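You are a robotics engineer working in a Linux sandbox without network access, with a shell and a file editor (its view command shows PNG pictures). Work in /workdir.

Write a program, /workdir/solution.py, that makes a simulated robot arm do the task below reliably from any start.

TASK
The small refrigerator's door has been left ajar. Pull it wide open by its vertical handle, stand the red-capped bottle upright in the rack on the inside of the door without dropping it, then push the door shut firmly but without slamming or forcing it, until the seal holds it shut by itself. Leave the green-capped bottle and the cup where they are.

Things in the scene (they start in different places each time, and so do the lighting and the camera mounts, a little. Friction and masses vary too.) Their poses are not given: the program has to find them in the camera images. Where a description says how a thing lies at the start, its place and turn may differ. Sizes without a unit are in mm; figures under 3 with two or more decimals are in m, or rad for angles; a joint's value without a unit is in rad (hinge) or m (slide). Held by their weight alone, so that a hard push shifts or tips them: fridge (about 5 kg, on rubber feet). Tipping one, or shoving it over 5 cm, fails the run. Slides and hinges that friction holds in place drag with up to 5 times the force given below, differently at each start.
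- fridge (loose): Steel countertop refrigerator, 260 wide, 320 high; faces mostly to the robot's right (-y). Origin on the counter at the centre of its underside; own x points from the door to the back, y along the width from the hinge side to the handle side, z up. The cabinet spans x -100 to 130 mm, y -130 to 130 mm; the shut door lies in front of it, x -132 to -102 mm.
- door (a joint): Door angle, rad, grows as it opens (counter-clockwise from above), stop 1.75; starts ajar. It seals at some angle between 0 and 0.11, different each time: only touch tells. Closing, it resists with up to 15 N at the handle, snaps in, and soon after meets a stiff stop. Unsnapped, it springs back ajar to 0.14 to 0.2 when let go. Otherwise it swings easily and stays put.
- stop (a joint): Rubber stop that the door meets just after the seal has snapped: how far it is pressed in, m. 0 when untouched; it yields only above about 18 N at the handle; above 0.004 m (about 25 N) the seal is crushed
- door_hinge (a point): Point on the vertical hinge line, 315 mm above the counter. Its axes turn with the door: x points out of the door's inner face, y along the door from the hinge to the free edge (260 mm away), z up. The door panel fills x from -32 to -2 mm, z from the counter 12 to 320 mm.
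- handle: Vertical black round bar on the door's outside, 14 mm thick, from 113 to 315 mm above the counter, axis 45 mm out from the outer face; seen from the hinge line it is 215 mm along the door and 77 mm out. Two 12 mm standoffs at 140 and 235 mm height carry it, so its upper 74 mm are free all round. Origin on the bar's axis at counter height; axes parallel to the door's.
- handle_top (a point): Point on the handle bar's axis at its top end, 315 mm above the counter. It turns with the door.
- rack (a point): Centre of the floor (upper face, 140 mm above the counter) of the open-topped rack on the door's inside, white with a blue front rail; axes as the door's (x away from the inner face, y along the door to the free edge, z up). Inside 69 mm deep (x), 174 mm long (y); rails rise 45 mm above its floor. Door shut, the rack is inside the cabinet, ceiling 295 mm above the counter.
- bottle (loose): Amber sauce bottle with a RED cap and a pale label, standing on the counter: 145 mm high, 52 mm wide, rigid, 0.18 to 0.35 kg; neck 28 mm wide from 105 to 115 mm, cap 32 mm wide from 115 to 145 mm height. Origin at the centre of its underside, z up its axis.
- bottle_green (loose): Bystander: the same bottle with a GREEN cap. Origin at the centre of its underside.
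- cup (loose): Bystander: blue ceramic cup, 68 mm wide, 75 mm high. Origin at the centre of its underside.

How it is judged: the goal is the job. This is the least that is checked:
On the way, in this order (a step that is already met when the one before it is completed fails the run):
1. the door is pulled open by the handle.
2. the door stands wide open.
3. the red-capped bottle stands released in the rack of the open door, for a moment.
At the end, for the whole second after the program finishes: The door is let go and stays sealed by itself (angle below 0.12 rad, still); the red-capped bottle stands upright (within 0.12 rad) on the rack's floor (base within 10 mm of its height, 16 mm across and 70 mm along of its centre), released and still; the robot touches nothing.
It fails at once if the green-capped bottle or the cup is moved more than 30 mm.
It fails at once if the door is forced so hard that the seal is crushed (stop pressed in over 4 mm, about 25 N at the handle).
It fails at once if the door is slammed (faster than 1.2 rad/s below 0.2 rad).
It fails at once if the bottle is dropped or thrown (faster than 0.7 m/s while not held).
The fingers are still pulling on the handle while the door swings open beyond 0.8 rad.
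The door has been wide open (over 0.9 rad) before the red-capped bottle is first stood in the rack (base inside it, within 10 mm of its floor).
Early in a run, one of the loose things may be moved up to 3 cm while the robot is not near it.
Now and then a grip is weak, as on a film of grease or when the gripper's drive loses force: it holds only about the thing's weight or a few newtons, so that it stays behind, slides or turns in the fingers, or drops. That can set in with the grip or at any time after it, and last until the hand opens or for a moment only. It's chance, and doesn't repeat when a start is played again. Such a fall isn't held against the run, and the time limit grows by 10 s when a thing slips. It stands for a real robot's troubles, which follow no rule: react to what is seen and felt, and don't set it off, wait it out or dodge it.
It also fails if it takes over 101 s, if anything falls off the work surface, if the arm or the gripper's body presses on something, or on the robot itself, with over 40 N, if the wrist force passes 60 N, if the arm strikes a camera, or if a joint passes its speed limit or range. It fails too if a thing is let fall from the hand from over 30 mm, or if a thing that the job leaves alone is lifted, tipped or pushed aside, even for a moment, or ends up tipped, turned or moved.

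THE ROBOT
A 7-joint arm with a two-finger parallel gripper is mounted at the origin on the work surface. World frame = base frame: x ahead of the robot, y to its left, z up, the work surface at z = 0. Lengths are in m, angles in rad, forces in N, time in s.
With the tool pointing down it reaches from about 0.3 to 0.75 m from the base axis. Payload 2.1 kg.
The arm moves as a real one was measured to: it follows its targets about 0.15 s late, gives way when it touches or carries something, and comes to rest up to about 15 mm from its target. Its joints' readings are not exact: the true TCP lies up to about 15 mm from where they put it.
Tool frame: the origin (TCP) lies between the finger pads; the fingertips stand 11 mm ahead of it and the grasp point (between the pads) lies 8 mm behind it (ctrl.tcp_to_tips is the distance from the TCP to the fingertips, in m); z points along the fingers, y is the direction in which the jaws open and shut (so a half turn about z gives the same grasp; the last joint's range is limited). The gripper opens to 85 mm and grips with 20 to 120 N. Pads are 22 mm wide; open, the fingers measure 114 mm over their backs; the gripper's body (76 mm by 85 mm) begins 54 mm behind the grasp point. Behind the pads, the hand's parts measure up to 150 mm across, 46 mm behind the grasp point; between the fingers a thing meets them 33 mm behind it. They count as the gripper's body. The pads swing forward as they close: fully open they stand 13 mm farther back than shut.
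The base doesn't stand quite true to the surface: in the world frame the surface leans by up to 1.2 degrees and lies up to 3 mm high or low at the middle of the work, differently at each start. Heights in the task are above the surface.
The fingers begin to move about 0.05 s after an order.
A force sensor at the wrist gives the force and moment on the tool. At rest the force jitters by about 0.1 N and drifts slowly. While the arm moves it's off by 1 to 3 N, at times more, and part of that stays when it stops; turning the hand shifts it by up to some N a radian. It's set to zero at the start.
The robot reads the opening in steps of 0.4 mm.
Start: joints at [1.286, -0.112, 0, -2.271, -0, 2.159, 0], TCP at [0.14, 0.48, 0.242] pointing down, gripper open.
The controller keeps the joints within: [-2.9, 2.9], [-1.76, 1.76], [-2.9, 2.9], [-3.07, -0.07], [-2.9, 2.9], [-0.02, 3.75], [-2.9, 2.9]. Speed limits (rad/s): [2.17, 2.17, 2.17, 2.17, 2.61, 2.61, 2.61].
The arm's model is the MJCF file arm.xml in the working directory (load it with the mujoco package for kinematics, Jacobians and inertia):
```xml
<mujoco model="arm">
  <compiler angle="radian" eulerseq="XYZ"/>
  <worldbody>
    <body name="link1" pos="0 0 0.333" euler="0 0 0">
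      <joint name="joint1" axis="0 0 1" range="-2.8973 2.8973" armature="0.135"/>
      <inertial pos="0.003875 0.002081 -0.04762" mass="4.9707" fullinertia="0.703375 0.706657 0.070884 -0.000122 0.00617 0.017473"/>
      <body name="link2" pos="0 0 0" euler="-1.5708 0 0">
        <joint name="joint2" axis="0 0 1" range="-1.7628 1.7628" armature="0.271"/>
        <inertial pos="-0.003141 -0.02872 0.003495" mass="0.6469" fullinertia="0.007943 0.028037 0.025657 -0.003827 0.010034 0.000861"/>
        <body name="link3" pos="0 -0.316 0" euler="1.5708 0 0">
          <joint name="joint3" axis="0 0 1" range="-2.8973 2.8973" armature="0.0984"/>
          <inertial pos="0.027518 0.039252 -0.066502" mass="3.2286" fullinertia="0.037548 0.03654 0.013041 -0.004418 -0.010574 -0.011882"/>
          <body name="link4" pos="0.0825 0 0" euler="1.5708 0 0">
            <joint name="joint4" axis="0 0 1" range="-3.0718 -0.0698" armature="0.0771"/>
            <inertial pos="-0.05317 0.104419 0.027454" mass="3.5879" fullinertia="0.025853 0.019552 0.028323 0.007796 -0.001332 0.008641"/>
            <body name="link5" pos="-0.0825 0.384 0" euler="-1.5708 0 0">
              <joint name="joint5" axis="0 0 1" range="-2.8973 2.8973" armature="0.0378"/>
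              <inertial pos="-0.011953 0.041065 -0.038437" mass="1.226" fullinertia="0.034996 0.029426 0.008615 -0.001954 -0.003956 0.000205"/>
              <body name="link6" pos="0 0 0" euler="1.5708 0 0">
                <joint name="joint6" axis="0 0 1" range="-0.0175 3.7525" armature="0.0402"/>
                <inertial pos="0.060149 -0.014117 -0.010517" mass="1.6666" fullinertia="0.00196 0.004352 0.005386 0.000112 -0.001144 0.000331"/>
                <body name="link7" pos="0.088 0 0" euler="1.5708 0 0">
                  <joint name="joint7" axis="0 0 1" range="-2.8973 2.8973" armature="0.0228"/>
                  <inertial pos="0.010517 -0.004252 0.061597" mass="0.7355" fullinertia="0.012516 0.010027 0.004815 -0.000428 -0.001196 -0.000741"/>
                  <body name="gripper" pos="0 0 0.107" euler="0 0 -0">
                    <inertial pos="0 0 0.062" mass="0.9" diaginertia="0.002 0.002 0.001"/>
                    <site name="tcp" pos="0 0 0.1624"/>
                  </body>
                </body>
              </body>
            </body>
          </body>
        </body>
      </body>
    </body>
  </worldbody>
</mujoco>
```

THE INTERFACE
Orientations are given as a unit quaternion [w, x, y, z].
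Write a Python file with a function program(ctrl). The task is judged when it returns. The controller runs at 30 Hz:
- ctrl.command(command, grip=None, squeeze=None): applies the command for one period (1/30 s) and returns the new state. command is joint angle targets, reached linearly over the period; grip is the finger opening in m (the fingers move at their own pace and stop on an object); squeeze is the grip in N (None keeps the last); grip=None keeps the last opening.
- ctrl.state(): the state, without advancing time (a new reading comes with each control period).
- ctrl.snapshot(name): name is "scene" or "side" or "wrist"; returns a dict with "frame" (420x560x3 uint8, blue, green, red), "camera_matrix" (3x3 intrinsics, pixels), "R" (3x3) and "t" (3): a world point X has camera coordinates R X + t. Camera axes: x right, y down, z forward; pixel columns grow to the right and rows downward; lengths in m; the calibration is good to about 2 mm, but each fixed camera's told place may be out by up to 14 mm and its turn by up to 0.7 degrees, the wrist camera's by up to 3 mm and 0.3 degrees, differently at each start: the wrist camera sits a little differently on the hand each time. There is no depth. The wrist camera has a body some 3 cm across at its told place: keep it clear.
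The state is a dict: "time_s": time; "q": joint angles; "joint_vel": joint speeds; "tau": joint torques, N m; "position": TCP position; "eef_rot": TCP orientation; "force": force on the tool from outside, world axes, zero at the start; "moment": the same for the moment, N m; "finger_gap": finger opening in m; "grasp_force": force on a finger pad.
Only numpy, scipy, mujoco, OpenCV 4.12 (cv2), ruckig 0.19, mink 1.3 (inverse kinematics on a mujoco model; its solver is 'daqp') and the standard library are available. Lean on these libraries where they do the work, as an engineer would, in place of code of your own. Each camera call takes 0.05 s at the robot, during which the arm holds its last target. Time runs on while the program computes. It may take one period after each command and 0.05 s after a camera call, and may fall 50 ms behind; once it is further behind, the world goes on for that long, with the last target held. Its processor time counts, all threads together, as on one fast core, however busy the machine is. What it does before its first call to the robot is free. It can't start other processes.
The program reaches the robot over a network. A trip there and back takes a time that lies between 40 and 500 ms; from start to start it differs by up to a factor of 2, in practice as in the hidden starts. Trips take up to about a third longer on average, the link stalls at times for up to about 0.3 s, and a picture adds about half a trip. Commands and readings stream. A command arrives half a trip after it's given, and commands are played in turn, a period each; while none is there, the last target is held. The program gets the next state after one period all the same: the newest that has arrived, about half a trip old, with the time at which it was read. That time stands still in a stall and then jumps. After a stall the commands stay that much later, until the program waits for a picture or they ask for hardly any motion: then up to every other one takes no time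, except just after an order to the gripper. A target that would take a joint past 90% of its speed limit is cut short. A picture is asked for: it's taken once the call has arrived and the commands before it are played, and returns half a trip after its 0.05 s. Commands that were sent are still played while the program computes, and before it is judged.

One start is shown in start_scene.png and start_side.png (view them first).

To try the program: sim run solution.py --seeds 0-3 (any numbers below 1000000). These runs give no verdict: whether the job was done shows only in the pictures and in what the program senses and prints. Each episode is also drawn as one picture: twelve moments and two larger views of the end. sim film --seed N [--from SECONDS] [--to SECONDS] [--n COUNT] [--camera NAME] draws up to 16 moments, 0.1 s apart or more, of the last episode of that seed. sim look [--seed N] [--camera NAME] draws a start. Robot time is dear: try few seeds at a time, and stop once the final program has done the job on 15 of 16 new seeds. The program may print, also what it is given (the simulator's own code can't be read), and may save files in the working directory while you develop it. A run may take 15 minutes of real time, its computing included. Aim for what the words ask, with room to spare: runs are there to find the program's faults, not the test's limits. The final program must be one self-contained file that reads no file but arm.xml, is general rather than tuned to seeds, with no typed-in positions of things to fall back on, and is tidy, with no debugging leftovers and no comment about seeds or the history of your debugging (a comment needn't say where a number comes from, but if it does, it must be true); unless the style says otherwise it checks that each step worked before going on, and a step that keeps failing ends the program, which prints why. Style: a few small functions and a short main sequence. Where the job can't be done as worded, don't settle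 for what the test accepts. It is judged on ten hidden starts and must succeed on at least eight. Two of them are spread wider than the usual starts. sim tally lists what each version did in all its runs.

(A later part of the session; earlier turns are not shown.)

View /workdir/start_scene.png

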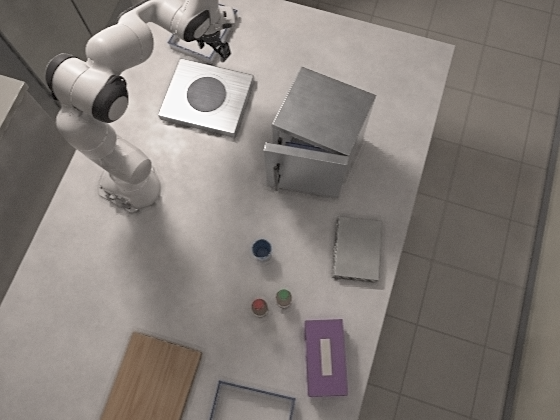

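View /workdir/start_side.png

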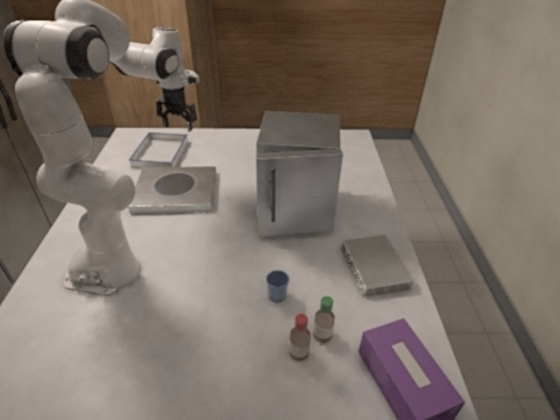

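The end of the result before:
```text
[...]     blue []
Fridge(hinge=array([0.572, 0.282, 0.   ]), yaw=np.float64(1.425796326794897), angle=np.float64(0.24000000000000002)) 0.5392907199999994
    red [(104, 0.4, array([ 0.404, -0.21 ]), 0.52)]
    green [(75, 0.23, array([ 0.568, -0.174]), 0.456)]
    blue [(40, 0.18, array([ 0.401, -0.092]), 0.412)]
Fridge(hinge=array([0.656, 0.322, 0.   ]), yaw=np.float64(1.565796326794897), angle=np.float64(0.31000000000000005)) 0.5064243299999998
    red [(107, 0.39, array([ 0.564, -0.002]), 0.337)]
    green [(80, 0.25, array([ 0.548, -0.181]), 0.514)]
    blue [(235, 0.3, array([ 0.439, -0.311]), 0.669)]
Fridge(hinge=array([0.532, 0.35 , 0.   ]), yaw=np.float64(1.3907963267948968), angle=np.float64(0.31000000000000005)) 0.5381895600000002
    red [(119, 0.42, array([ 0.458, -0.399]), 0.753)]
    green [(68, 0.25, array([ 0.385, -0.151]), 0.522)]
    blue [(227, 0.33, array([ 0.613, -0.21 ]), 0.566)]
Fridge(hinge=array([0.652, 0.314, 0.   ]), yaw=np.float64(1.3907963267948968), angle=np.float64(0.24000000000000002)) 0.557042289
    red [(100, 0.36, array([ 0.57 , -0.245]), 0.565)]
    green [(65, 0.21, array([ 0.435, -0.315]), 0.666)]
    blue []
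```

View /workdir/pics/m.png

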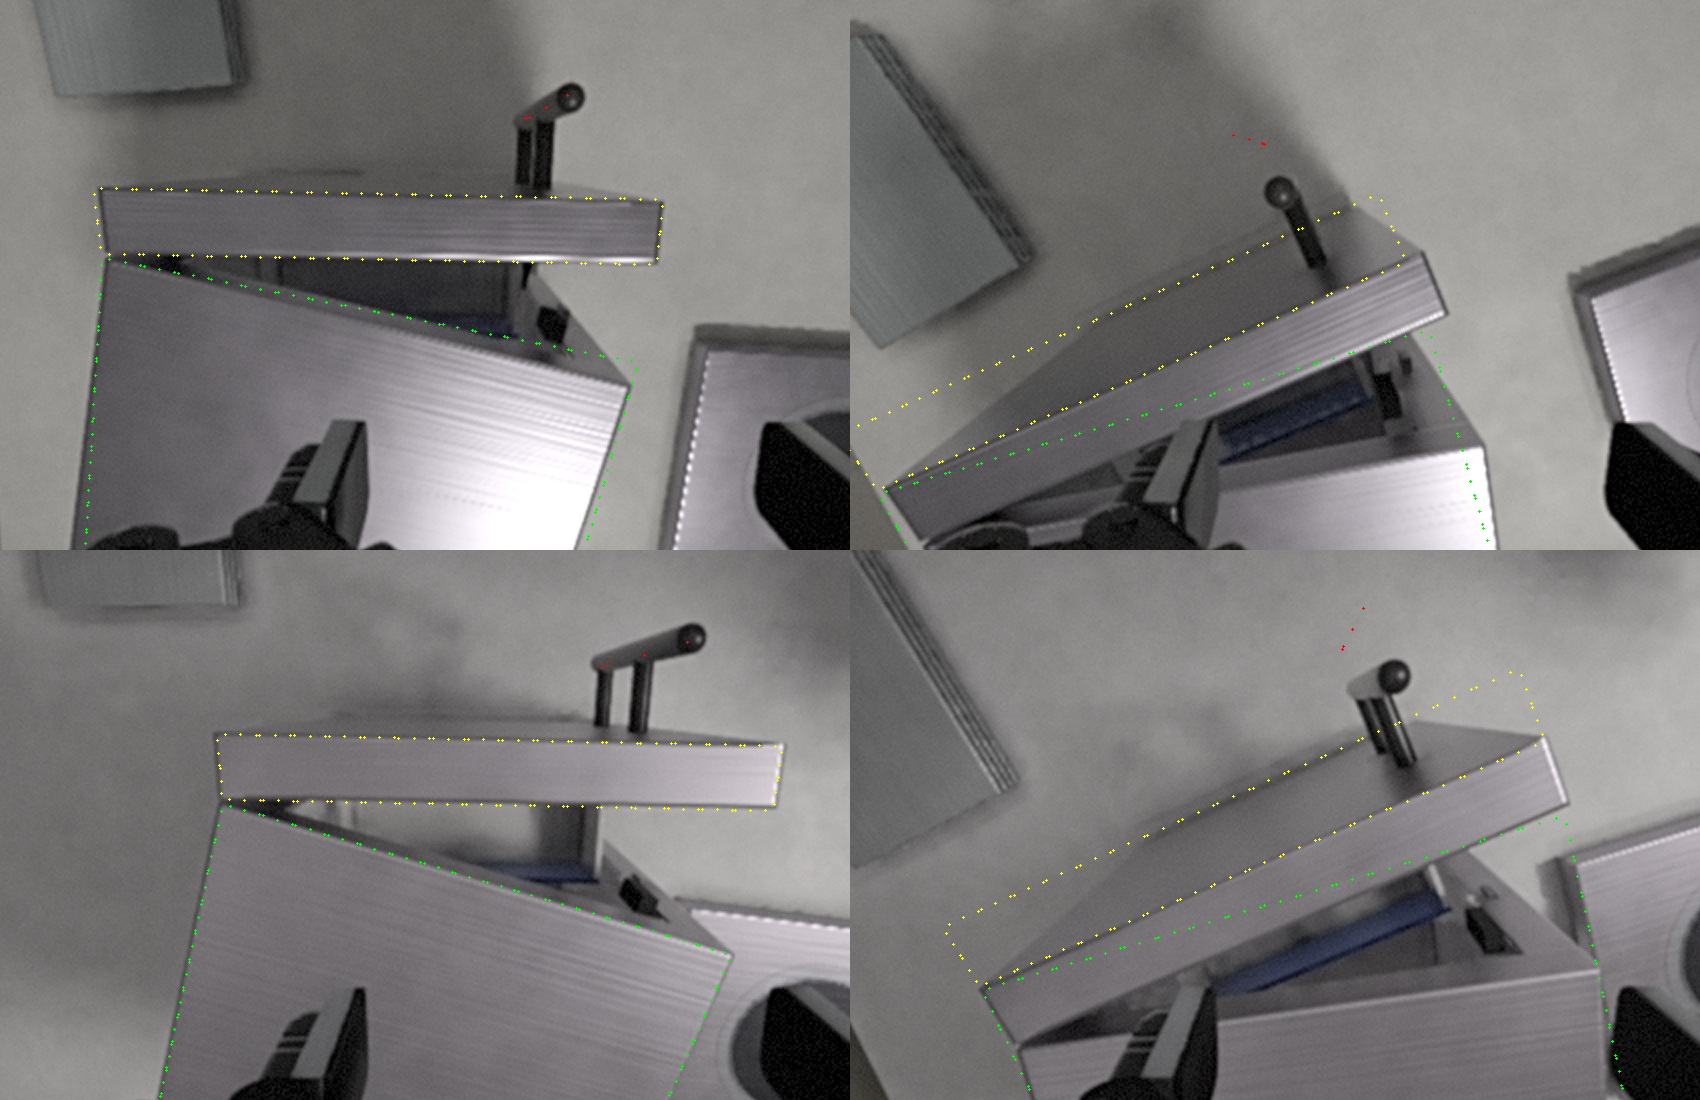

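```bash
cd /workdir; python - <<'E'
s=open('b_vis.py').read()
s=s.replace('''    gy, gx = np.gradient(cv2.GaussianBlur(plan, (0, 0), 0.8))
''','''    plan = cv2.GaussianBlur(plan, (0, 0), 0.8)
    gy, gx = np.gradient(plan)
    dark = np.tanh(cv2.morphologyEx(plan, cv2.MORPH_BLACKHAT, np.ones((9, 9))) / 0.5) * clear
''')
s=s.replace('''            edges = np.float32(np.tanh(np.maximum(sign * across, 0) / 0.03) * clear)
''','''            edges = np.float32(np.where(clear, np.tanh(np.maximum(sign * across, 0) / 0.03), 0.4))
''')
s=s.replace('''        return cv2.dilate(score,''','''        if box is PANEL:
            col, row = np.int32((rot_z(yaw) @ HANDLE)[:2] / cell + margin + 0.5)
            score += 60 * dark[row:row + len(score), col:col + len(score)]
        return cv2.dilate(score,''')
s+='''def cap_outline(view, colour, near=None):
    """The convex outline, in pixels, of the most strongly coloured patch that lies on the counter."""
    strength = tint(view, colour)
    peak = np.unravel_index(cv2.blur(strength, (5, 5)).argmax(), strength.shape)
    if strength[peak] < 0.12:
        raise Failure(f"no {colour} cap in sight")
    labels = cv2.connectedComponents(np.uint8(strength > 0.6 * strength[peak]))[1]
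    return cv2.convexHull(cv2.findNonZero(np.uint8(labels == labels[peak])))[:, 0].astype(float)


def locate_cap(view, colour):
    """Roughly where a standing bottle's foot is."""
    outline = cap_outline(view, colour)
    middle = (CAP_BOTTOM + CAP_TOP) / 2
    return view.lift((outline.min(axis=0) + outline.max(axis=0)) / 2, middle) - middle * UP


def measure_bottle(view):
    """The foot of the red-capped bottle, from its cap's outline in a close picture."""
    turns = np.linspace(0, 2 * np.pi, 24, endpoint=False)
    ring = np.column_stack([np.cos(turns), np.sin(turns), 0 * turns])
    cap = np.vstack([CAP_RADIUS * ring + height * UP for height in (CAP_BOTTOM, CAP_TOP)])
    extents = (cap_outline(view, "red") @ ring[:, :2].T).max(axis=0) + 0.3
    fit = least_squares(lambda foot: (view.project(foot + cap) @ ring[:, :2].T).max(axis=0) - extents,
                        locate_cap(view, "red"), x_scale=0.01, loss="soft_l1")
    return fit.x, np.sqrt(np.mean(fit.fun ** 2))


'''
open('b_vis.py','w').write(s)
E
cat > c_mot.py <<'E'
# ---------------------------------------------------------------- moving

def hand_pose(point, yaw, lean=0.0):
    """A hand pose: grasp point, the fingers' tilt from straight down (x, y), and the yaw.

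    The camera sits behind the fingers as seen along `yaw`; `lean` tilts them that way.
    """
    return np.array([*point, lean * np.cos(yaw), lean * np.sin(yaw), yaw])


def hand_axes(pose):
    return Rotation.from_rotvec([pose[4], -pose[3], 0]).as_matrix() @ rot_z(pose[5]) * [1, -1, -1]


def raised(pose, height):
    return pose + [0, 0, height, 0, 0, 0]


class Arm:
    """Smooth moves between hand poses, with the joints' friction and sag trimmed out on demand."""

    def __init__(self, ctrl):
        model = mujoco.MjModel.from_xml_path("arm.xml")
        model.jnt_range[:] += [0.08, -0.08]
        self.config = mink.Configuration(model)
        self.tcp = mink.FrameTask("tcp", "site", 1.0, 0.3, lm_damping=1e-3)
        self.elbow_up = mink.PostureTask(model, [0, 0, 0.01, 0, 0, 0, 0])
        self.elbow_up.set_target(np.zeros(7))
        self.limits = [mink.ConfigurationLimit(model)]
        self.ctrl, self.state = ctrl, ctrl.state()
        self.q, self.trim = self.state["q"].copy(), np.zeros(7)
        self.sent = deque([self.q], maxlen=24)
        self.pose = hand_pose(self.point, heading(self.axes[:, 0]))

    @property
    def axes(self):
        return Rotation.from_quat(self.state["eef_rot"], scalar_first=True).as_matrix()

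    @property
    def point(self):
        """Where the grasp point is now."""
        return self.state["position"] - GRASP_TO_TCP * self.axes[:, 2]

    @property
    def gap(self):
        return self.state["finger_gap"]

    def solve(self, pose, seed):
        axes = hand_axes(pose)
        self.tcp.set_target(mink.SE3.from_rotation_and_translation(
            mink.SO3.from_matrix(axes), pose[:3] + GRASP_TO_TCP * axes[:, 2]))
        self.config.update(seed)
        for _ in range(25):
            step = mink.solve_ik(self.config, [self.tcp, self.elbow_up], 1.0, "daqp", 1e-6,
                                 limits=self.limits)
            self.config.integrate_inplace(step, 1.0)
            if np.linalg.norm(self.tcp.compute_error(self.config)) < 3e-4:
                return self.config.q
        raise Failure(f"the hand cannot reach {pose[:3].round(2)}")

    def step(self, trim=False, grip=None, squeeze=None):
        self.state = self.ctrl.command(self.q + self.trim, grip, squeeze)
        self.sent.append(self.q)
        if trim:  # against the nearest of the recent targets, so that mere lag does not count
            errors = np.array(self.sent) - self.state["q"]
            error = errors[np.linalg.norm(errors, axis=1).argmin()]
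            self.trim = np.clip(self.trim + 1.8 * DT * error, -0.06, 0.06)

    def wait(self, seconds, **options):
        for _ in range(round(seconds / DT)):
            self.step(**options)

    def follow(self, poses, speed, trim=False, until=None):
        """Move through evenly spaced poses. True if `until()` cut the move short."""
        poses = np.vstack([self.pose, poses])
        joints = [self.q]
        for pose in poses[1:]:
            joints.append(self.solve(pose, joints[-1]))
        knots = np.linspace(0, 1, len(poses))
        joint_path, pose_path = CubicSpline(knots, joints), CubicSpline(knots, poses)
        length = np.linalg.norm(np.diff(poses[:, :3], axis=0), axis=1).sum()
        turning = (np.abs(joint_path(knots, 1)) / [1.1, 1.1, 1.1, 1.3, 1.6, 1.6, 1.9]).max()
        rate = 1 / max(length / speed, turning, 0.15)
        goal, timing = ruckig.InputParameter(1), ruckig.Trajectory(1)
        goal.target_position, goal.max_velocity = [1.0], [rate]
        goal.max_acceleration, goal.max_jerk = [rate / 0.3], [rate / 0.3 / 0.15]
        ruckig.Ruckig(1).calculate(goal, timing)
        for t in np.arange(DT, timing.duration + DT, DT):
            s = timing.at_time(min(t, timing.duration))[0][0]
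            self.q, self.pose = joint_path(s), pose_path(s)
            if not trim:
                self.trim = 0.95 * self.trim
            self.step(trim)
            if until and until():
                return True
        return False

    def move(self, pose, speed=0.35, **options):
        return self.follow(np.linspace(self.pose, pose, 9)[1:], speed, **options)

    def rise(self, height, speed=0.3, **options):
        """Go straight up, if the grasp point is below `height`."""
        return self.pose[2] < height and self.move(raised(self.pose, height - self.pose[2]), speed, **options)

    def settle(self, tolerance=0.0015, until=None):
        """Trim until the hand rests at its pose. True if `until()` cut that short."""
        for k in range(75):
            self.step(trim=True)
            if until and until():
                return True
            tilt = np.linalg.norm(self.axes[:, 2] - hand_axes(self.pose)[:, 2])
            if k > 8 and np.linalg.norm(self.point - self.pose[:3]) < tolerance and tilt < 8 * tolerance:
                break
        return False

    def rest(self):
        """Wait until the arm has caught up and is still."""
        self.wait(0.3)
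        for _ in range(45):
            if np.abs(self.state["joint_vel"]).max() < 0.04:
                break
            self.step()

    def wrench(self):
        """Force and moment, averaged over a moment."""
        readings = []
        for _ in range(5):
            self.step()
            readings.append([self.state["force"], self.state["moment"]])
        return np.mean(readings, axis=0)

    def bump_guard(self, limit):
        """A test for the force having changed by more than `limit` from now."""
        zero = self.state["force"]
        return lambda: np.linalg.norm(self.state["force"] - zero) > limit

    def fingers(self, opening, squeeze=None):
        """Order an opening and wait until the fingers have stopped."""
        gaps = []
        while len(gaps) < 60 and (len(gaps) < 15 or np.ptp(gaps[-6:]) > 5e-4):
            self.step(grip=opening, squeeze=squeeze)
            gaps.append(self.gap)


E
cat > d_task.py <<'E'
# ---------------------------------------------------------------- the job

def look_pose(target, yaw, lean, distance):
    """The hand pose that shows `target` above the fingers in the wrist picture."""
    pose = hand_pose(target, yaw, lean)
    pose[3:5] += 0.25 * target[:2] / np.linalg.norm(target[:2])  # tilting outward adds reach
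    pose[:3] -= hand_axes(pose) @ (CAMERA_ON_HAND + distance * UP)
    return pose


def survey(arm, fridge, spread=0.03, doubt=0.15):
    """Look down on the door and measure the fridge anew."""
    arm.rise(0.40)
    arm.move(look_pose(fridge.on_door([0, 0.13, TOP]), max(fridge.door_yaw - np.pi, -1.6), 0.15, 0.33))
    arm.rest()
    view = View(arm.ctrl, "wrist")
    found = search_fridge(view, fridge.hinge, spread, (fridge.yaw - 0.1, fridge.yaw + 0.1),
                          (max(fridge.angle - doubt, 0), fridge.angle + doubt))
    found, quality = refine_fridge(view, found)
    print('survey', arm.state['time_s'], found, quality); DBG('survey', found)
    return found


def handle_pose(fridge, angle):
    door = replace(fridge, angle=angle)
    return hand_pose(door.on_door(HANDLE + 0.297 * UP), door.door_yaw - 0.44, -0.2)


def grasp_handle(arm, fridge):
    pose = handle_pose(fridge, fridge.angle)
    arm.step(grip=0.05)
    arm.move(raised(pose, 0.07))
    arm.settle(0.003)
    guard = arm.bump_guard(8)
    if arm.move(pose, 0.08, trim=True, until=guard) or arm.settle(until=guard):
        raise Failure("bumped")
    View(arm.ctrl, 'wrist'); DBG('athandle', fridge)
    arm.fingers(0.0, 50)
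    print('handle gap', arm.gap, arm.point - pose[:3], arm.state['force'], arm.state['time_s'])


def swing(arm, fridge, angle):
    arm.follow([handle_pose(fridge, a) for a in np.linspace(fridge.angle, angle, 13)[1:]], 0.11)
    arm.rest()
    print('swung', arm.gap, arm.point - arm.pose[:3], arm.state['force'], arm.state['time_s'])
    return replace(fridge, angle=angle)


def program(ctrl):
    arm = Arm(ctrl)
    scene = View(ctrl, "scene")
    arm.rise(0.45)
    fridge = search_fridge(scene, np.array([0.6, 0.25, 0]), 0.25, (np.pi / 2 - 0.6, np.pi / 2 + 0.6), (0.1, 0.7))
    red = locate_cap(scene, "red")
    fridge = survey(arm, fridge, 0.08)
    grasp_handle(arm, fridge)
    DBG('swing', fridge)
    fridge = swing(arm, fridge, 1.45)
    arm.fingers(0.05)
    arm.rise(0.40, 0.15)
    arm.step(grip=0.065)
    fridge = survey(arm, fridge)
    yaw = heading(red)
    arm.move(look_pose(red + CAP_TOP * UP, yaw, 0.0, 0.33))
    arm.rest()
    v = View(ctrl, "wrist"); red = locate_cap(v, "red"); print(red, measure_bottle(v)); DBG('cap', red)
    arm.move(hand_pose(red + 0.20 * UP, yaw, 0.25))
    arm.settle(0.003)
    red, q = measure_bottle(View(ctrl, "wrist")); print(red, q); DBG('cap', red)
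    arm.move(hand_pose(red + 0.133 * UP, yaw, 0.25), 0.08, trim=True)
    arm.settle()
    View(ctrl, 'wrist'); DBG('atcap', red)
    w0 = arm.wrench()
    arm.fingers(0.0, 60)
    hold = arm.point - red
    print('bottle', arm.gap, hold, arm.state['time_s'])
    arm.rise(0.34, 0.15)
    arm.rest()
    print('weight', arm.wrench() - w0)
    yaw = fridge.door_yaw - np.pi
    arm.move(hand_pose(fridge.on_door([0.12, 0.34, 0.34]), yaw, 0.25), 0.25)
    arm.move(hand_pose(fridge.on_door(RACK + [0, 0, 0.06 + hold[2]]), yaw, 0.25), 0.2)
    arm.settle()
    View(ctrl, 'wrist'); DBG('overrack', fridge)
    guard = arm.bump_guard(4)
    print('touch', arm.move(raised(arm.pose, -0.08), 0.03, trim=True, until=guard), arm.point[2] - hold[2] - fridge.hinge[2], arm.state['time_s'])
    arm.move(raised(arm.pose, arm.point[2] - arm.pose[2]))
    arm.rest()
    print(arm.wrench())
    arm.fingers(0.06)
    arm.rise(0.40, 0.15)
    fridge = survey(arm, fridge)
    grasp_handle(arm, fridge)
    fridge = swing(arm, fridge, 0.27)
    zero = arm.wrench()
    DBG('push', fridge)
    angle = fridge.angle
    while angle > -0.2:
        force = (np.cross(arm.point - fridge.hinge, arm.state["force"] - zero[0]) + arm.state["moment"] - zero[1])[2] / 0.228
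        if force > 17.5:
            break
        angle -= np.clip((20 - force) * 0.001, 0.002, 0.015) / 0.228 * DT
        arm.pose = handle_pose(fridge, angle)
        arm.q = arm.solve(arm.pose, arm.q)
        arm.step()
    arm.wait(0.5)
    arm.move(handle_pose(fridge, angle + 0.09), 0.03)
    arm.rest()
    DBG('pushed', fridge)
    arm.fingers(0.05)
    arm.rise(0.40, 0.15)
    survey(arm, replace(fridge, angle=0.08))
E
cat > z_rec.py <<'E'

import pickle as _p, time as _t
_L=dict(steps=[],marks=[],shots=[])
def DBG(n,x=None):
    if isinstance(x,Fridge): x=('F',x.hinge,x.yaw,x.angle)
    _L['marks'].append((n,len(_L['steps']),len(_L['shots'])-1,x))
class _Rec:
    def __init__(s,c): s.c=c
    def state(s): return s.c.state()
    def command(s,q,grip=None,squeeze=None):
        r=s.c.command(q,grip,squeeze); _L['steps'].append((np.array(q),grip,r)); return r
    def snapshot(s,n):
        r=s.c.snapshot(n); _L['shots'].append((n,r,len(_L['steps']))); return r
_prog=program
def program(ctrl):
    try: _prog(_Rec(ctrl))
    finally: _p.dump(_L,open(f'data/r{_t.time_ns()}.pkl','wb'))
E
cat > mk.sh <<'E'
cat a_head.py b_vis.py c_mot.py d_task.py z_rec.py > t.py
E
sh mk.sh; sim run t.py --seeds 1
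```

```text
seed 1: ran (68.69 s, 0.69 s of it while the program computed)
  peaks (forces smoothed over 0.04 s; joint_speed as a share of its limit): {'wrist_N': 36.47, 'joint_speed': 0.73}
  printed:
    survey 4.2 Fridge(hinge=array([0.6253608 , 0.22255618, 0.00318102]), yaw=np.float64(1.5899746980436436), angle=np.float64(0.32276140528346714)) 1.0
    handle gap 0.012818 [-0.00036057 -0.00025458 -0.00052329] [-1.44051791  0.06283006  2.18996241] 11.0583
    swung 0.012818 [-0.00394855  0.00032839 -0.0024281 ] [-0.63704566  3.36249283  1.7660661 ] 14.1917
    survey 18.4583 Fridge(hinge=array([0.62514092, 0.21987876, 0.00510861]), yaw=np.float64(1.600372240234589), angle=np.float64(1.4203163255323101)) 1.0
    [ 0.57211002 -0.09713925  0.        ] (array([ 0.5813826 , -0.10042902, -0.03623756]), np.float64(0.8156150286026131))
    [ 0.56255537 -0.09634536 -0.00777619] 1.2820215872916572
    bottle 0.030914 [-0.00143445  0.0028993   0.13071737] 28.275
    weight [[-1.31212569  9.31621768 -4.19753915]
     [ 1.43900502  0.48824775  0.45009194]]
    touch False 0.1354038953754031 39.0167
    [[-0.32715277 -4.51953673 -2.80366235]
     [-1.60652841  0.39781534 -0.23005105]]
    survey 43.3167 Fridge(hinge=array([ 0.59957798,  0.24199778, -0.00308122]), yaw=np.float64(1.800923341332298), angle=np.float64(1.414654167604095)) 0.4444444444444444
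    handle gap 0.0 [-0.00105205 -0.00031857 -0.00069696] [0.25665241 0.86734577 0.48851411] 50.45
    swung 0.0 [ 0.00593891  0.00260606 -0.00375642] [0.20323519 0.41611636 0.04383303] 53.5917
    survey 66.9917 Fridge(hinge=array([ 0.57572758,  0.20198124, -0.00337178]), yaw=np.float64(1.7732195652979421), angle=np.float64(0.023051719805113075)) 0.3888888888888889
seed 1 drawn, picture: /workdir/pics/film_15_1.png
1 run
```

View /workdir/pics/film_15_1.png

```bash
cd /workdir; cat >> dev.py <<'E'
def load(k=-1): return pickle.load(open(sorted(glob.glob('data/r*.pkl'))[k],'rb'))
def sheet(L,only=None,scale=1,cols=3,out='pics/m.png'):
    ims=[];done=set()
    for n,i,k,x in L['marks']:
        if k in done or (only and n not in only): continue
        done.add(k); v=V(L['shots'][k][1],L['shots'][k][0])
        if isinstance(x,tuple): im=draw(v,Fridge(*x[1:]),scale)
        else:
            im=cv2.resize(v.frame,None,fx=scale,fy=scale)
            if x is not None:
                a=np.linspace(0,6.28,16); ring=np.c_[np.cos(a),np.sin(a),0*a]
                dots(im,v,[x+ring*r+h*UP for r,h in((.016,.145),(.016,.115),(.026,0))],(0,255,0),scale)
        cv2.putText(im,n,(5,20),0,.7,(255,255,255),2); ims.append(im)
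    while len(ims)%cols: ims.append(0*ims[0])
    cv2.imwrite(out,np.vstack([np.hstack(ims[k:k+cols]) for k in range(0,len(ims),cols)]))
E
python -c "
exec(open('dev.py').read());sheet(load())"
```

View /workdir/pics/m.png

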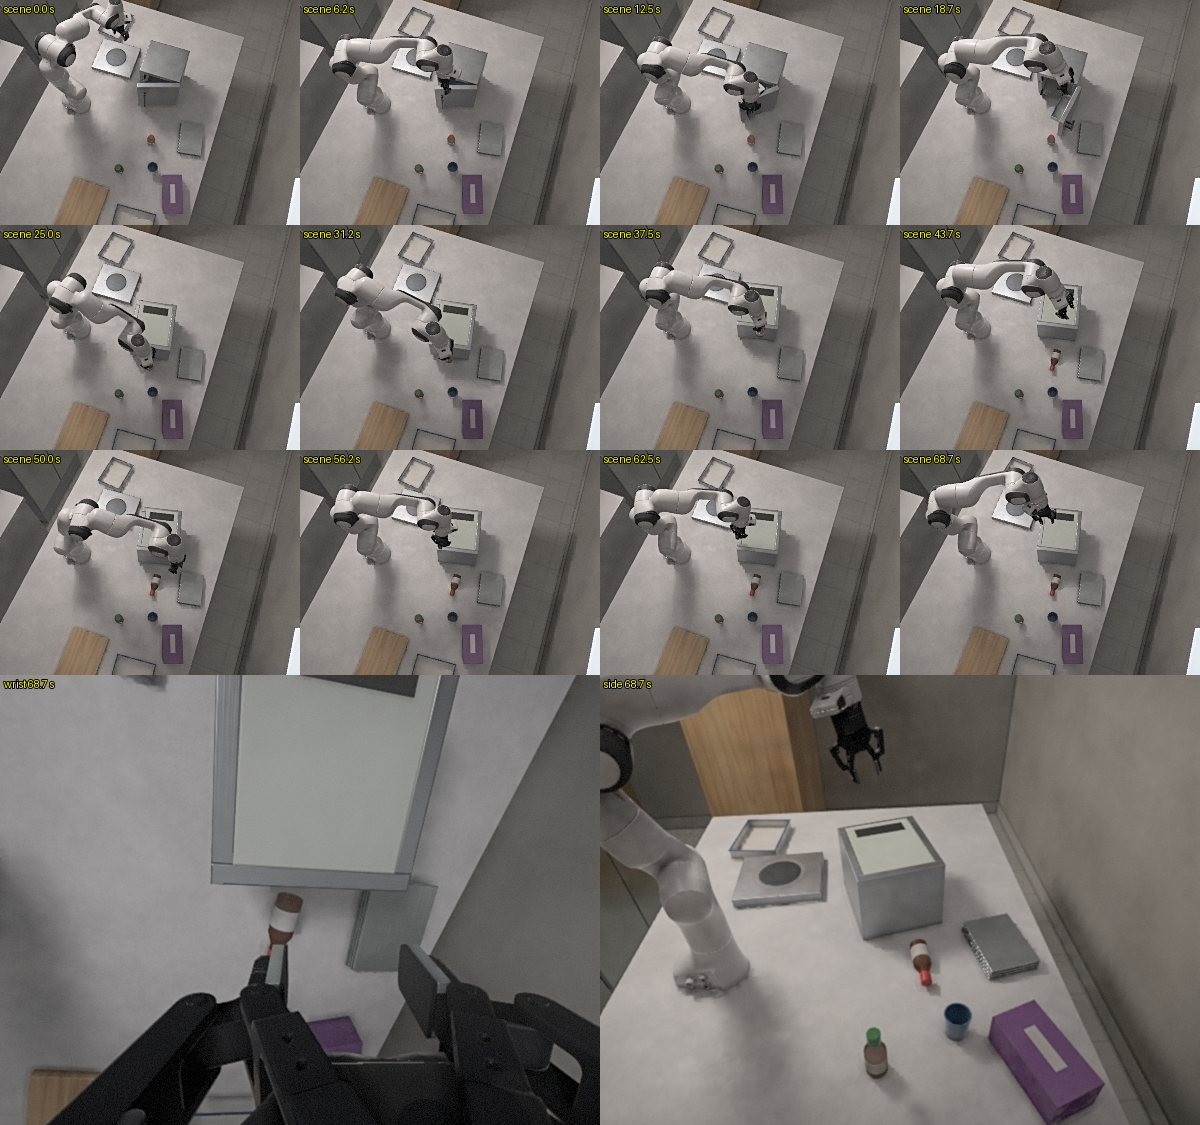

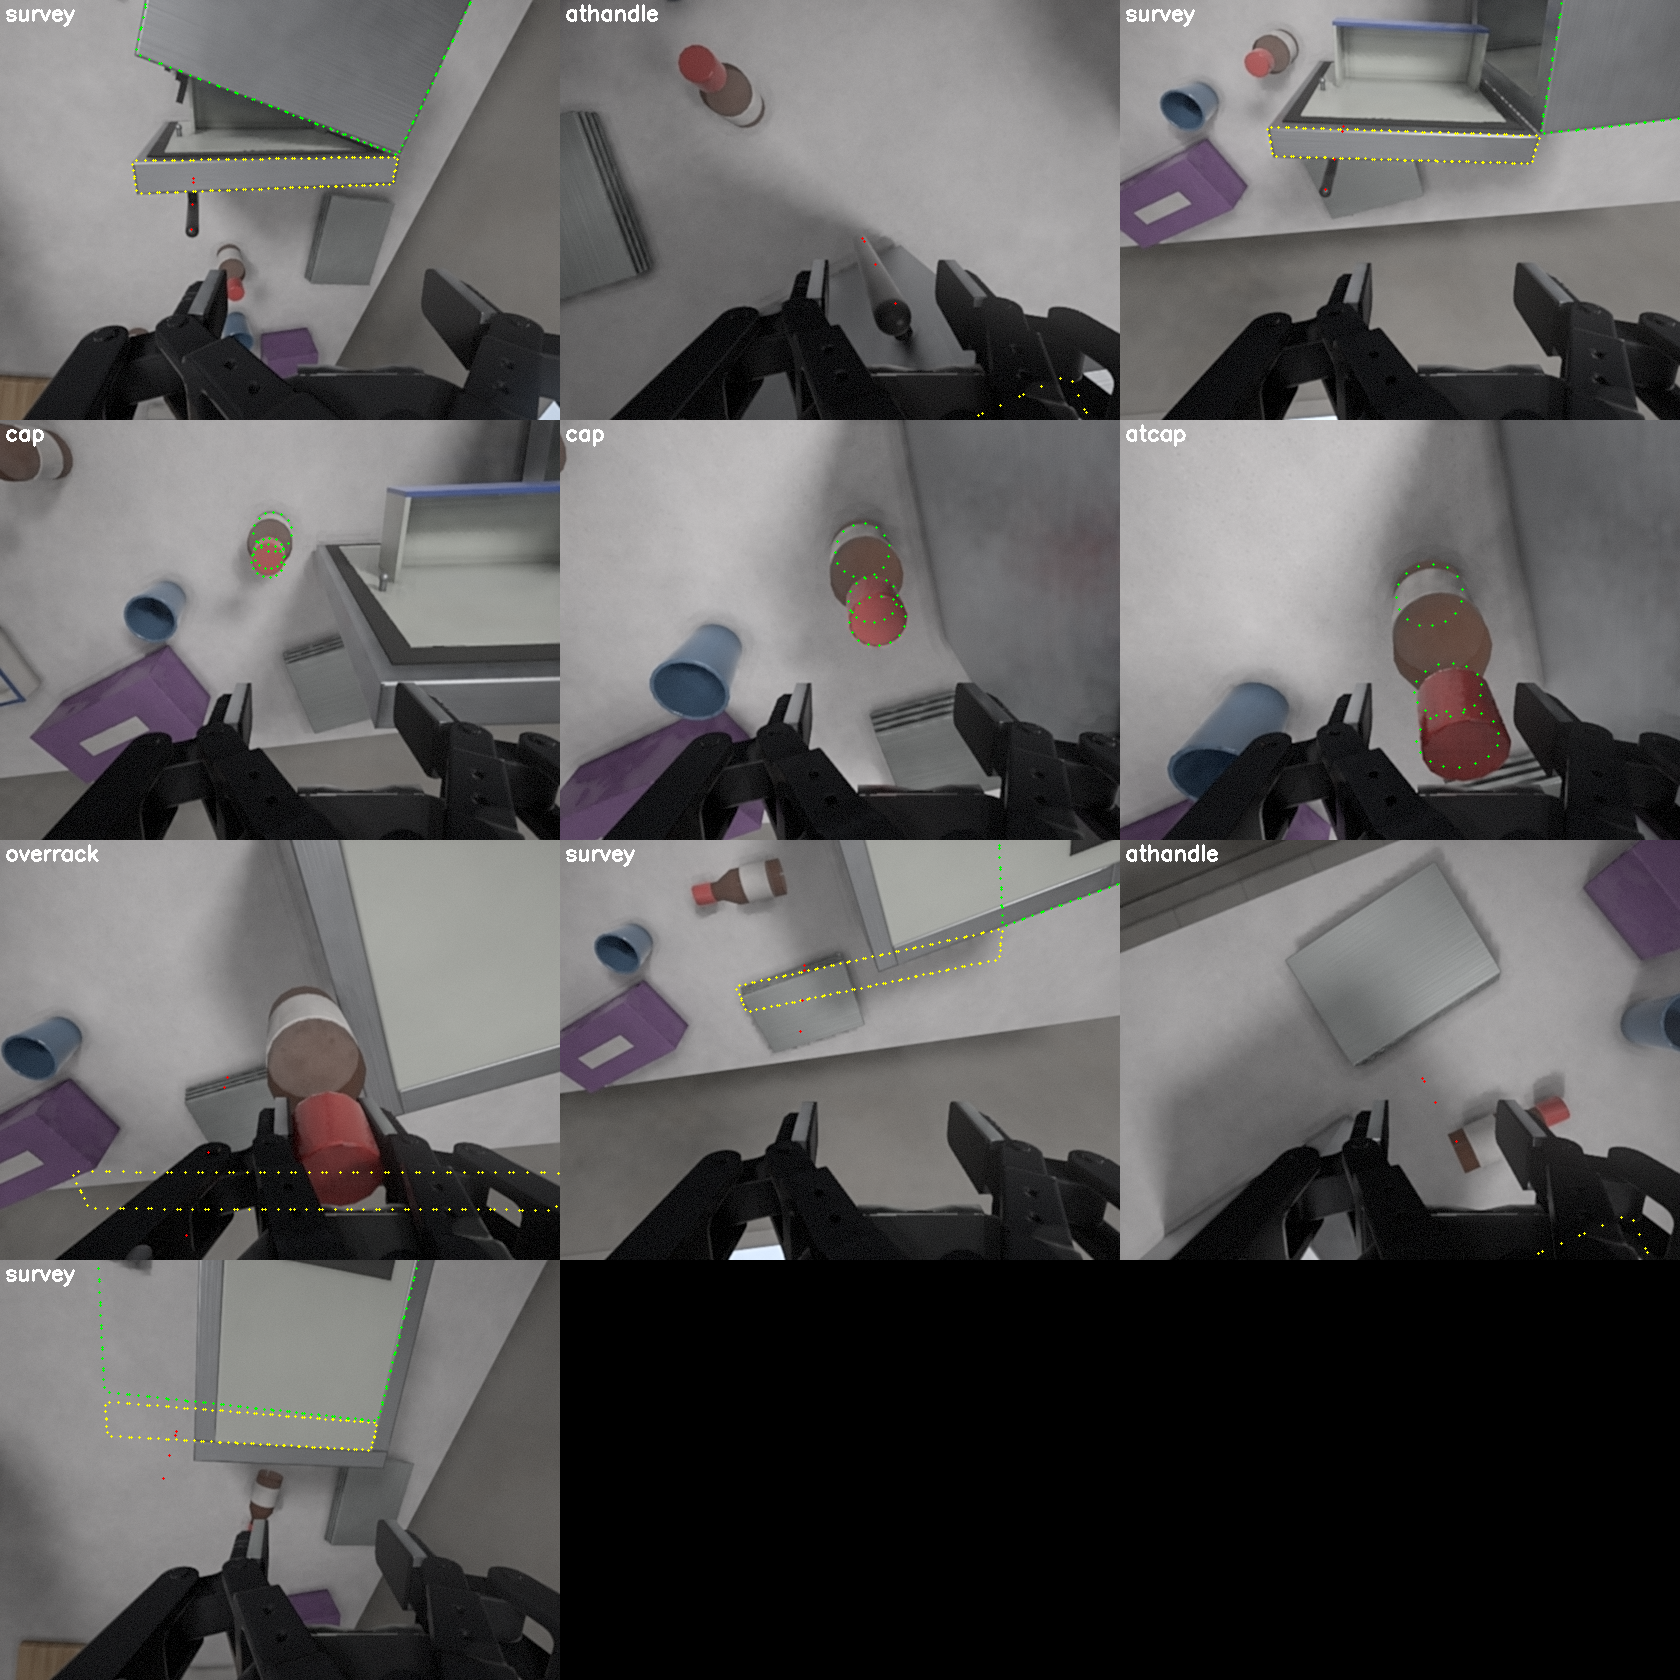

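```bash
cd /workdir; sim film --seed 1 --from 20 --to 25 --n 12 --camera side; python -c "
exec(open('dev.py').read());L=load()
for q,g,s in L['steps'][::4]:
    if 19<s['time_s']<32: print(round(s['time_s'],2),s['position'].round(3),s['force'].round(1))"
```

```text
picture: /workdir/pics/part_0_1.png
19.13 [0.604 0.1   0.523] [-1.2  0.5  0.8]
19.26 [0.604 0.092 0.513] [-0.7  0.8  0.9]
19.4 [0.604 0.068 0.486] [-0.4  0.4  1. ]
19.52 [0.603 0.035 0.452] [-0.7 -0.5 -0.1]
19.67 [ 0.598 -0.001  0.413] [-2.2 -0.6  0.1]
19.8 [ 0.592 -0.031  0.381] [ 0.1 -1.2 -0.3]
19.93 [ 0.588 -0.054  0.354] [-1.5 -1.3 -1.5]
20.07 [ 0.587 -0.064  0.342] [-1.7 -1.1 -1.1]
20.2 [ 0.588 -0.063  0.341] [-1.1  0.6  0.5]
20.61 [ 0.589 -0.062  0.342] [-1.2  0.1 -0.3]
20.74 [ 0.589 -0.062  0.342] [-1.   0.2 -0.1]
20.88 [ 0.588 -0.062  0.341] [-1.1 -0.2  0.7]
21.01 [ 0.586 -0.065  0.329] [-1.6  1.6  4.4]
21.14 [ 0.589 -0.079  0.313] [-1.9 -7.5 22.6]
21.27 [ 0.587 -0.106  0.282] [ -0.5 -19.8  25.1]
21.41 [ 0.583 -0.135  0.241] [ -2.4 -32.   19.7]
21.53 [ 0.578 -0.142  0.211] [ -2.1 -23.9   8.7]
21.68 [ 0.578 -0.135  0.198] [ -0.8 -17.    5.2]
21.81 [ 0.579 -0.126  0.197] [ -1.4 -22.4  10.7]
21.93 [ 0.58  -0.123  0.199] [ -1.7 -24.7  11.9]
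22.07 [ 0.581 -0.116  0.201] [ -0.8 -24.9  13.3]
22.2 [ 0.58  -0.109  0.2  ] [ -1.2 -24.6  13.3]
22.34 [ 0.571 -0.068  0.184] [-1.8  2.7 -0.8]
22.48 [ 0.567 -0.05   0.177] [-1.   1.8 -0.6]
22.61 [ 0.566 -0.056  0.177] [-0.7  0.5  0.5]
22.74 [ 0.565 -0.064  0.178] [-1.  -0.  -0.4]
22.88 [ 0.568 -0.082  0.183] [  6.4 -27.    3.6]
23.01 [ 0.569 -0.12   0.19 ] [-2.9 -6.5  0.4]
23.14 [ 0.573 -0.106  0.191] [ 0.1 -5.5 -0.4]
23.27 [ 0.574 -0.104  0.191] [-0.1 -6.6 -0.5]
23.41 [ 0.574 -0.104  0.191] [-0.3 -9.2 -0.6]
23.54 [ 0.575 -0.103  0.192] [-0.1 -9.6 -0.7]
23.68 [ 0.575 -0.102  0.192] [-0.1 -9.8 -1.1]
23.8 [ 0.576 -0.1    0.192] [-0.1 -9.4 -1.1]
24.21 [ 0.576 -0.096  0.192] [-1.1 -8.8 -0.7]
24.34 [ 0.576 -0.096  0.192] [-1.  -8.8 -0.4]
24.48 [ 0.576 -0.096  0.192] [-1.1 -8.7  0.7]
24.6 [ 0.576 -0.096  0.192] [-1.  -8.5  2.1]
24.74 [ 0.575 -0.096  0.19 ] [  2.2 -10.9   4.7]
24.88 [ 0.571 -0.095  0.18 ] [  1.4 -10.1   4.5]
25.01 [ 0.567 -0.095  0.167] [  1.8 -10.3   3.7]
25.14 [ 0.566 -0.095  0.155] [ 1.8 -9.3  4.5]
25.27 [ 0.565 -0.095  0.146] [ 0.9 -9.9  4.3]
25.41 [ 0.564 -0.095  0.137] [  0.4 -10.1   2.2]
25.53 [ 0.565 -0.096  0.131] [ 0.3 -8.3  1.1]
25.68 [ 0.565 -0.096  0.13 ] [-0.3 -7.5  0. ]
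25.81 [ 0.566 -0.096  0.13 ] [-1.3 -6.8 -0.1]
25.94 [ 0.566 -0.096  0.13 ] [-0.3 -6.8 -0.5]
26.07 [ 0.567 -0.096  0.131] [-0.2 -6.8 -1.1]
26.21 [ 0.568 -0.096  0.131] [-0.4 -6.3 -0.4]
26.34 [ 0.568 -0.096  0.131] [ 0.2 -6.   1.2]
26.47 [ 0.568 -0.096  0.131] [ 0.9 -6.9  1.2]
26.6 [ 0.568 -0.096  0.129] [ 1.4 -8.9  1.6]
26.74 [ 0.566 -0.096  0.127] [ 0.8 -9.5  2. ]
26.88 [ 0.565 -0.096  0.124] [ 0.3 -9.   2.2]
27.01 [ 0.564 -0.097  0.121] [ 0.3 -8.8  2. ]
27.14 [ 0.563 -0.097  0.119] [ 0.5 -9.1  1.8]
27.53 [ 0.563 -0.097  0.117] [ 0.3 -8.7  1.8]
27.68 [ 0.563 -0.097  0.117] [ 0.5 -9.1  1.8]
27.81 [ 0.563 -0.097  0.117] [ 0.4 -8.8  2. ]
27.94 [ 0.563 -0.096  0.116] [-0.1 -5.1  1.1]
28.07 [ 0.563 -0.095  0.115] [ 0.  -3.7  0.5]
28.21 [ 0.563 -0.094  0.115] [ 0.6 -4.6  1.4]
28.34 [ 0.563 -0.094  0.115] [ 0.5 -4.7  1.2]
28.48 [ 0.563 -0.094  0.115] [ 0.5 -4.7  1.3]
28.61 [ 0.563 -0.094  0.115] [ 0.5 -4.9  1.4]
28.74 [ 0.563 -0.094  0.115] [-0.6 -4.  -2. ]
28.88 [ 0.565 -0.094  0.119] [-1.4  0.1 -3.6]
29.01 [ 0.57  -0.095  0.135] [-0.3  0.5 -3. ]
29.14 [ 0.572 -0.095  0.16 ] [-0.5  0.1 -2.3]
29.27 [ 0.571 -0.094  0.183] [-1.6  0.3 -2.1]
29.41 [ 0.57  -0.094  0.203] [-1.   1.  -2.4]
29.54 [ 0.57  -0.094  0.223] [-0.9  0.2 -3. ]
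29.68 [ 0.57  -0.094  0.243] [-0.5  0.4 -3. ]
29.8 [ 0.57  -0.094  0.262] [-1.3  0.  -2.9]
29.94 [ 0.57  -0.094  0.284] [-0.8  0.5 -2.4]
30.07 [ 0.57  -0.094  0.303] [-0.4  0.1 -1.7]
30.2 [ 0.569 -0.094  0.318] [-1.2  0.4 -2.1]
30.33 [ 0.569 -0.094  0.326] [-1.2  0.1 -1.3]
30.47 [ 0.568 -0.094  0.326] [-0.7  0.4 -2.4]
30.61 [ 0.568 -0.094  0.326] [-1.   0.7 -2.1]
30.74 [ 0.568 -0.094  0.326] [-1.   0.5 -2.3]
30.88 [ 0.568 -0.094  0.326] [-0.8  0.5 -2.4]
31.01 [ 0.568 -0.095  0.326] [-0.8  0.5 -2.3]
31.14 [ 0.565 -0.096  0.325] [ 0.   0.4 -2.6]
31.27 [ 0.551 -0.099  0.325] [ 1.3  0.1 -1.8]
31.41 [ 0.523 -0.104  0.327] [-0.6 -0.3 -1.6]
31.54 [ 0.493 -0.107  0.332] [-1.6  0.1 -2.3]
31.68 [ 0.474 -0.106  0.335] [-2.3  0.1 -2.8]
31.81 [ 0.467 -0.104  0.334] [-2.   0.6 -2.4]
31.94 [ 0.467 -0.104  0.333] [-1.4 -0.5 -2.3]
```

View /workdir/pics/part_0_1.png

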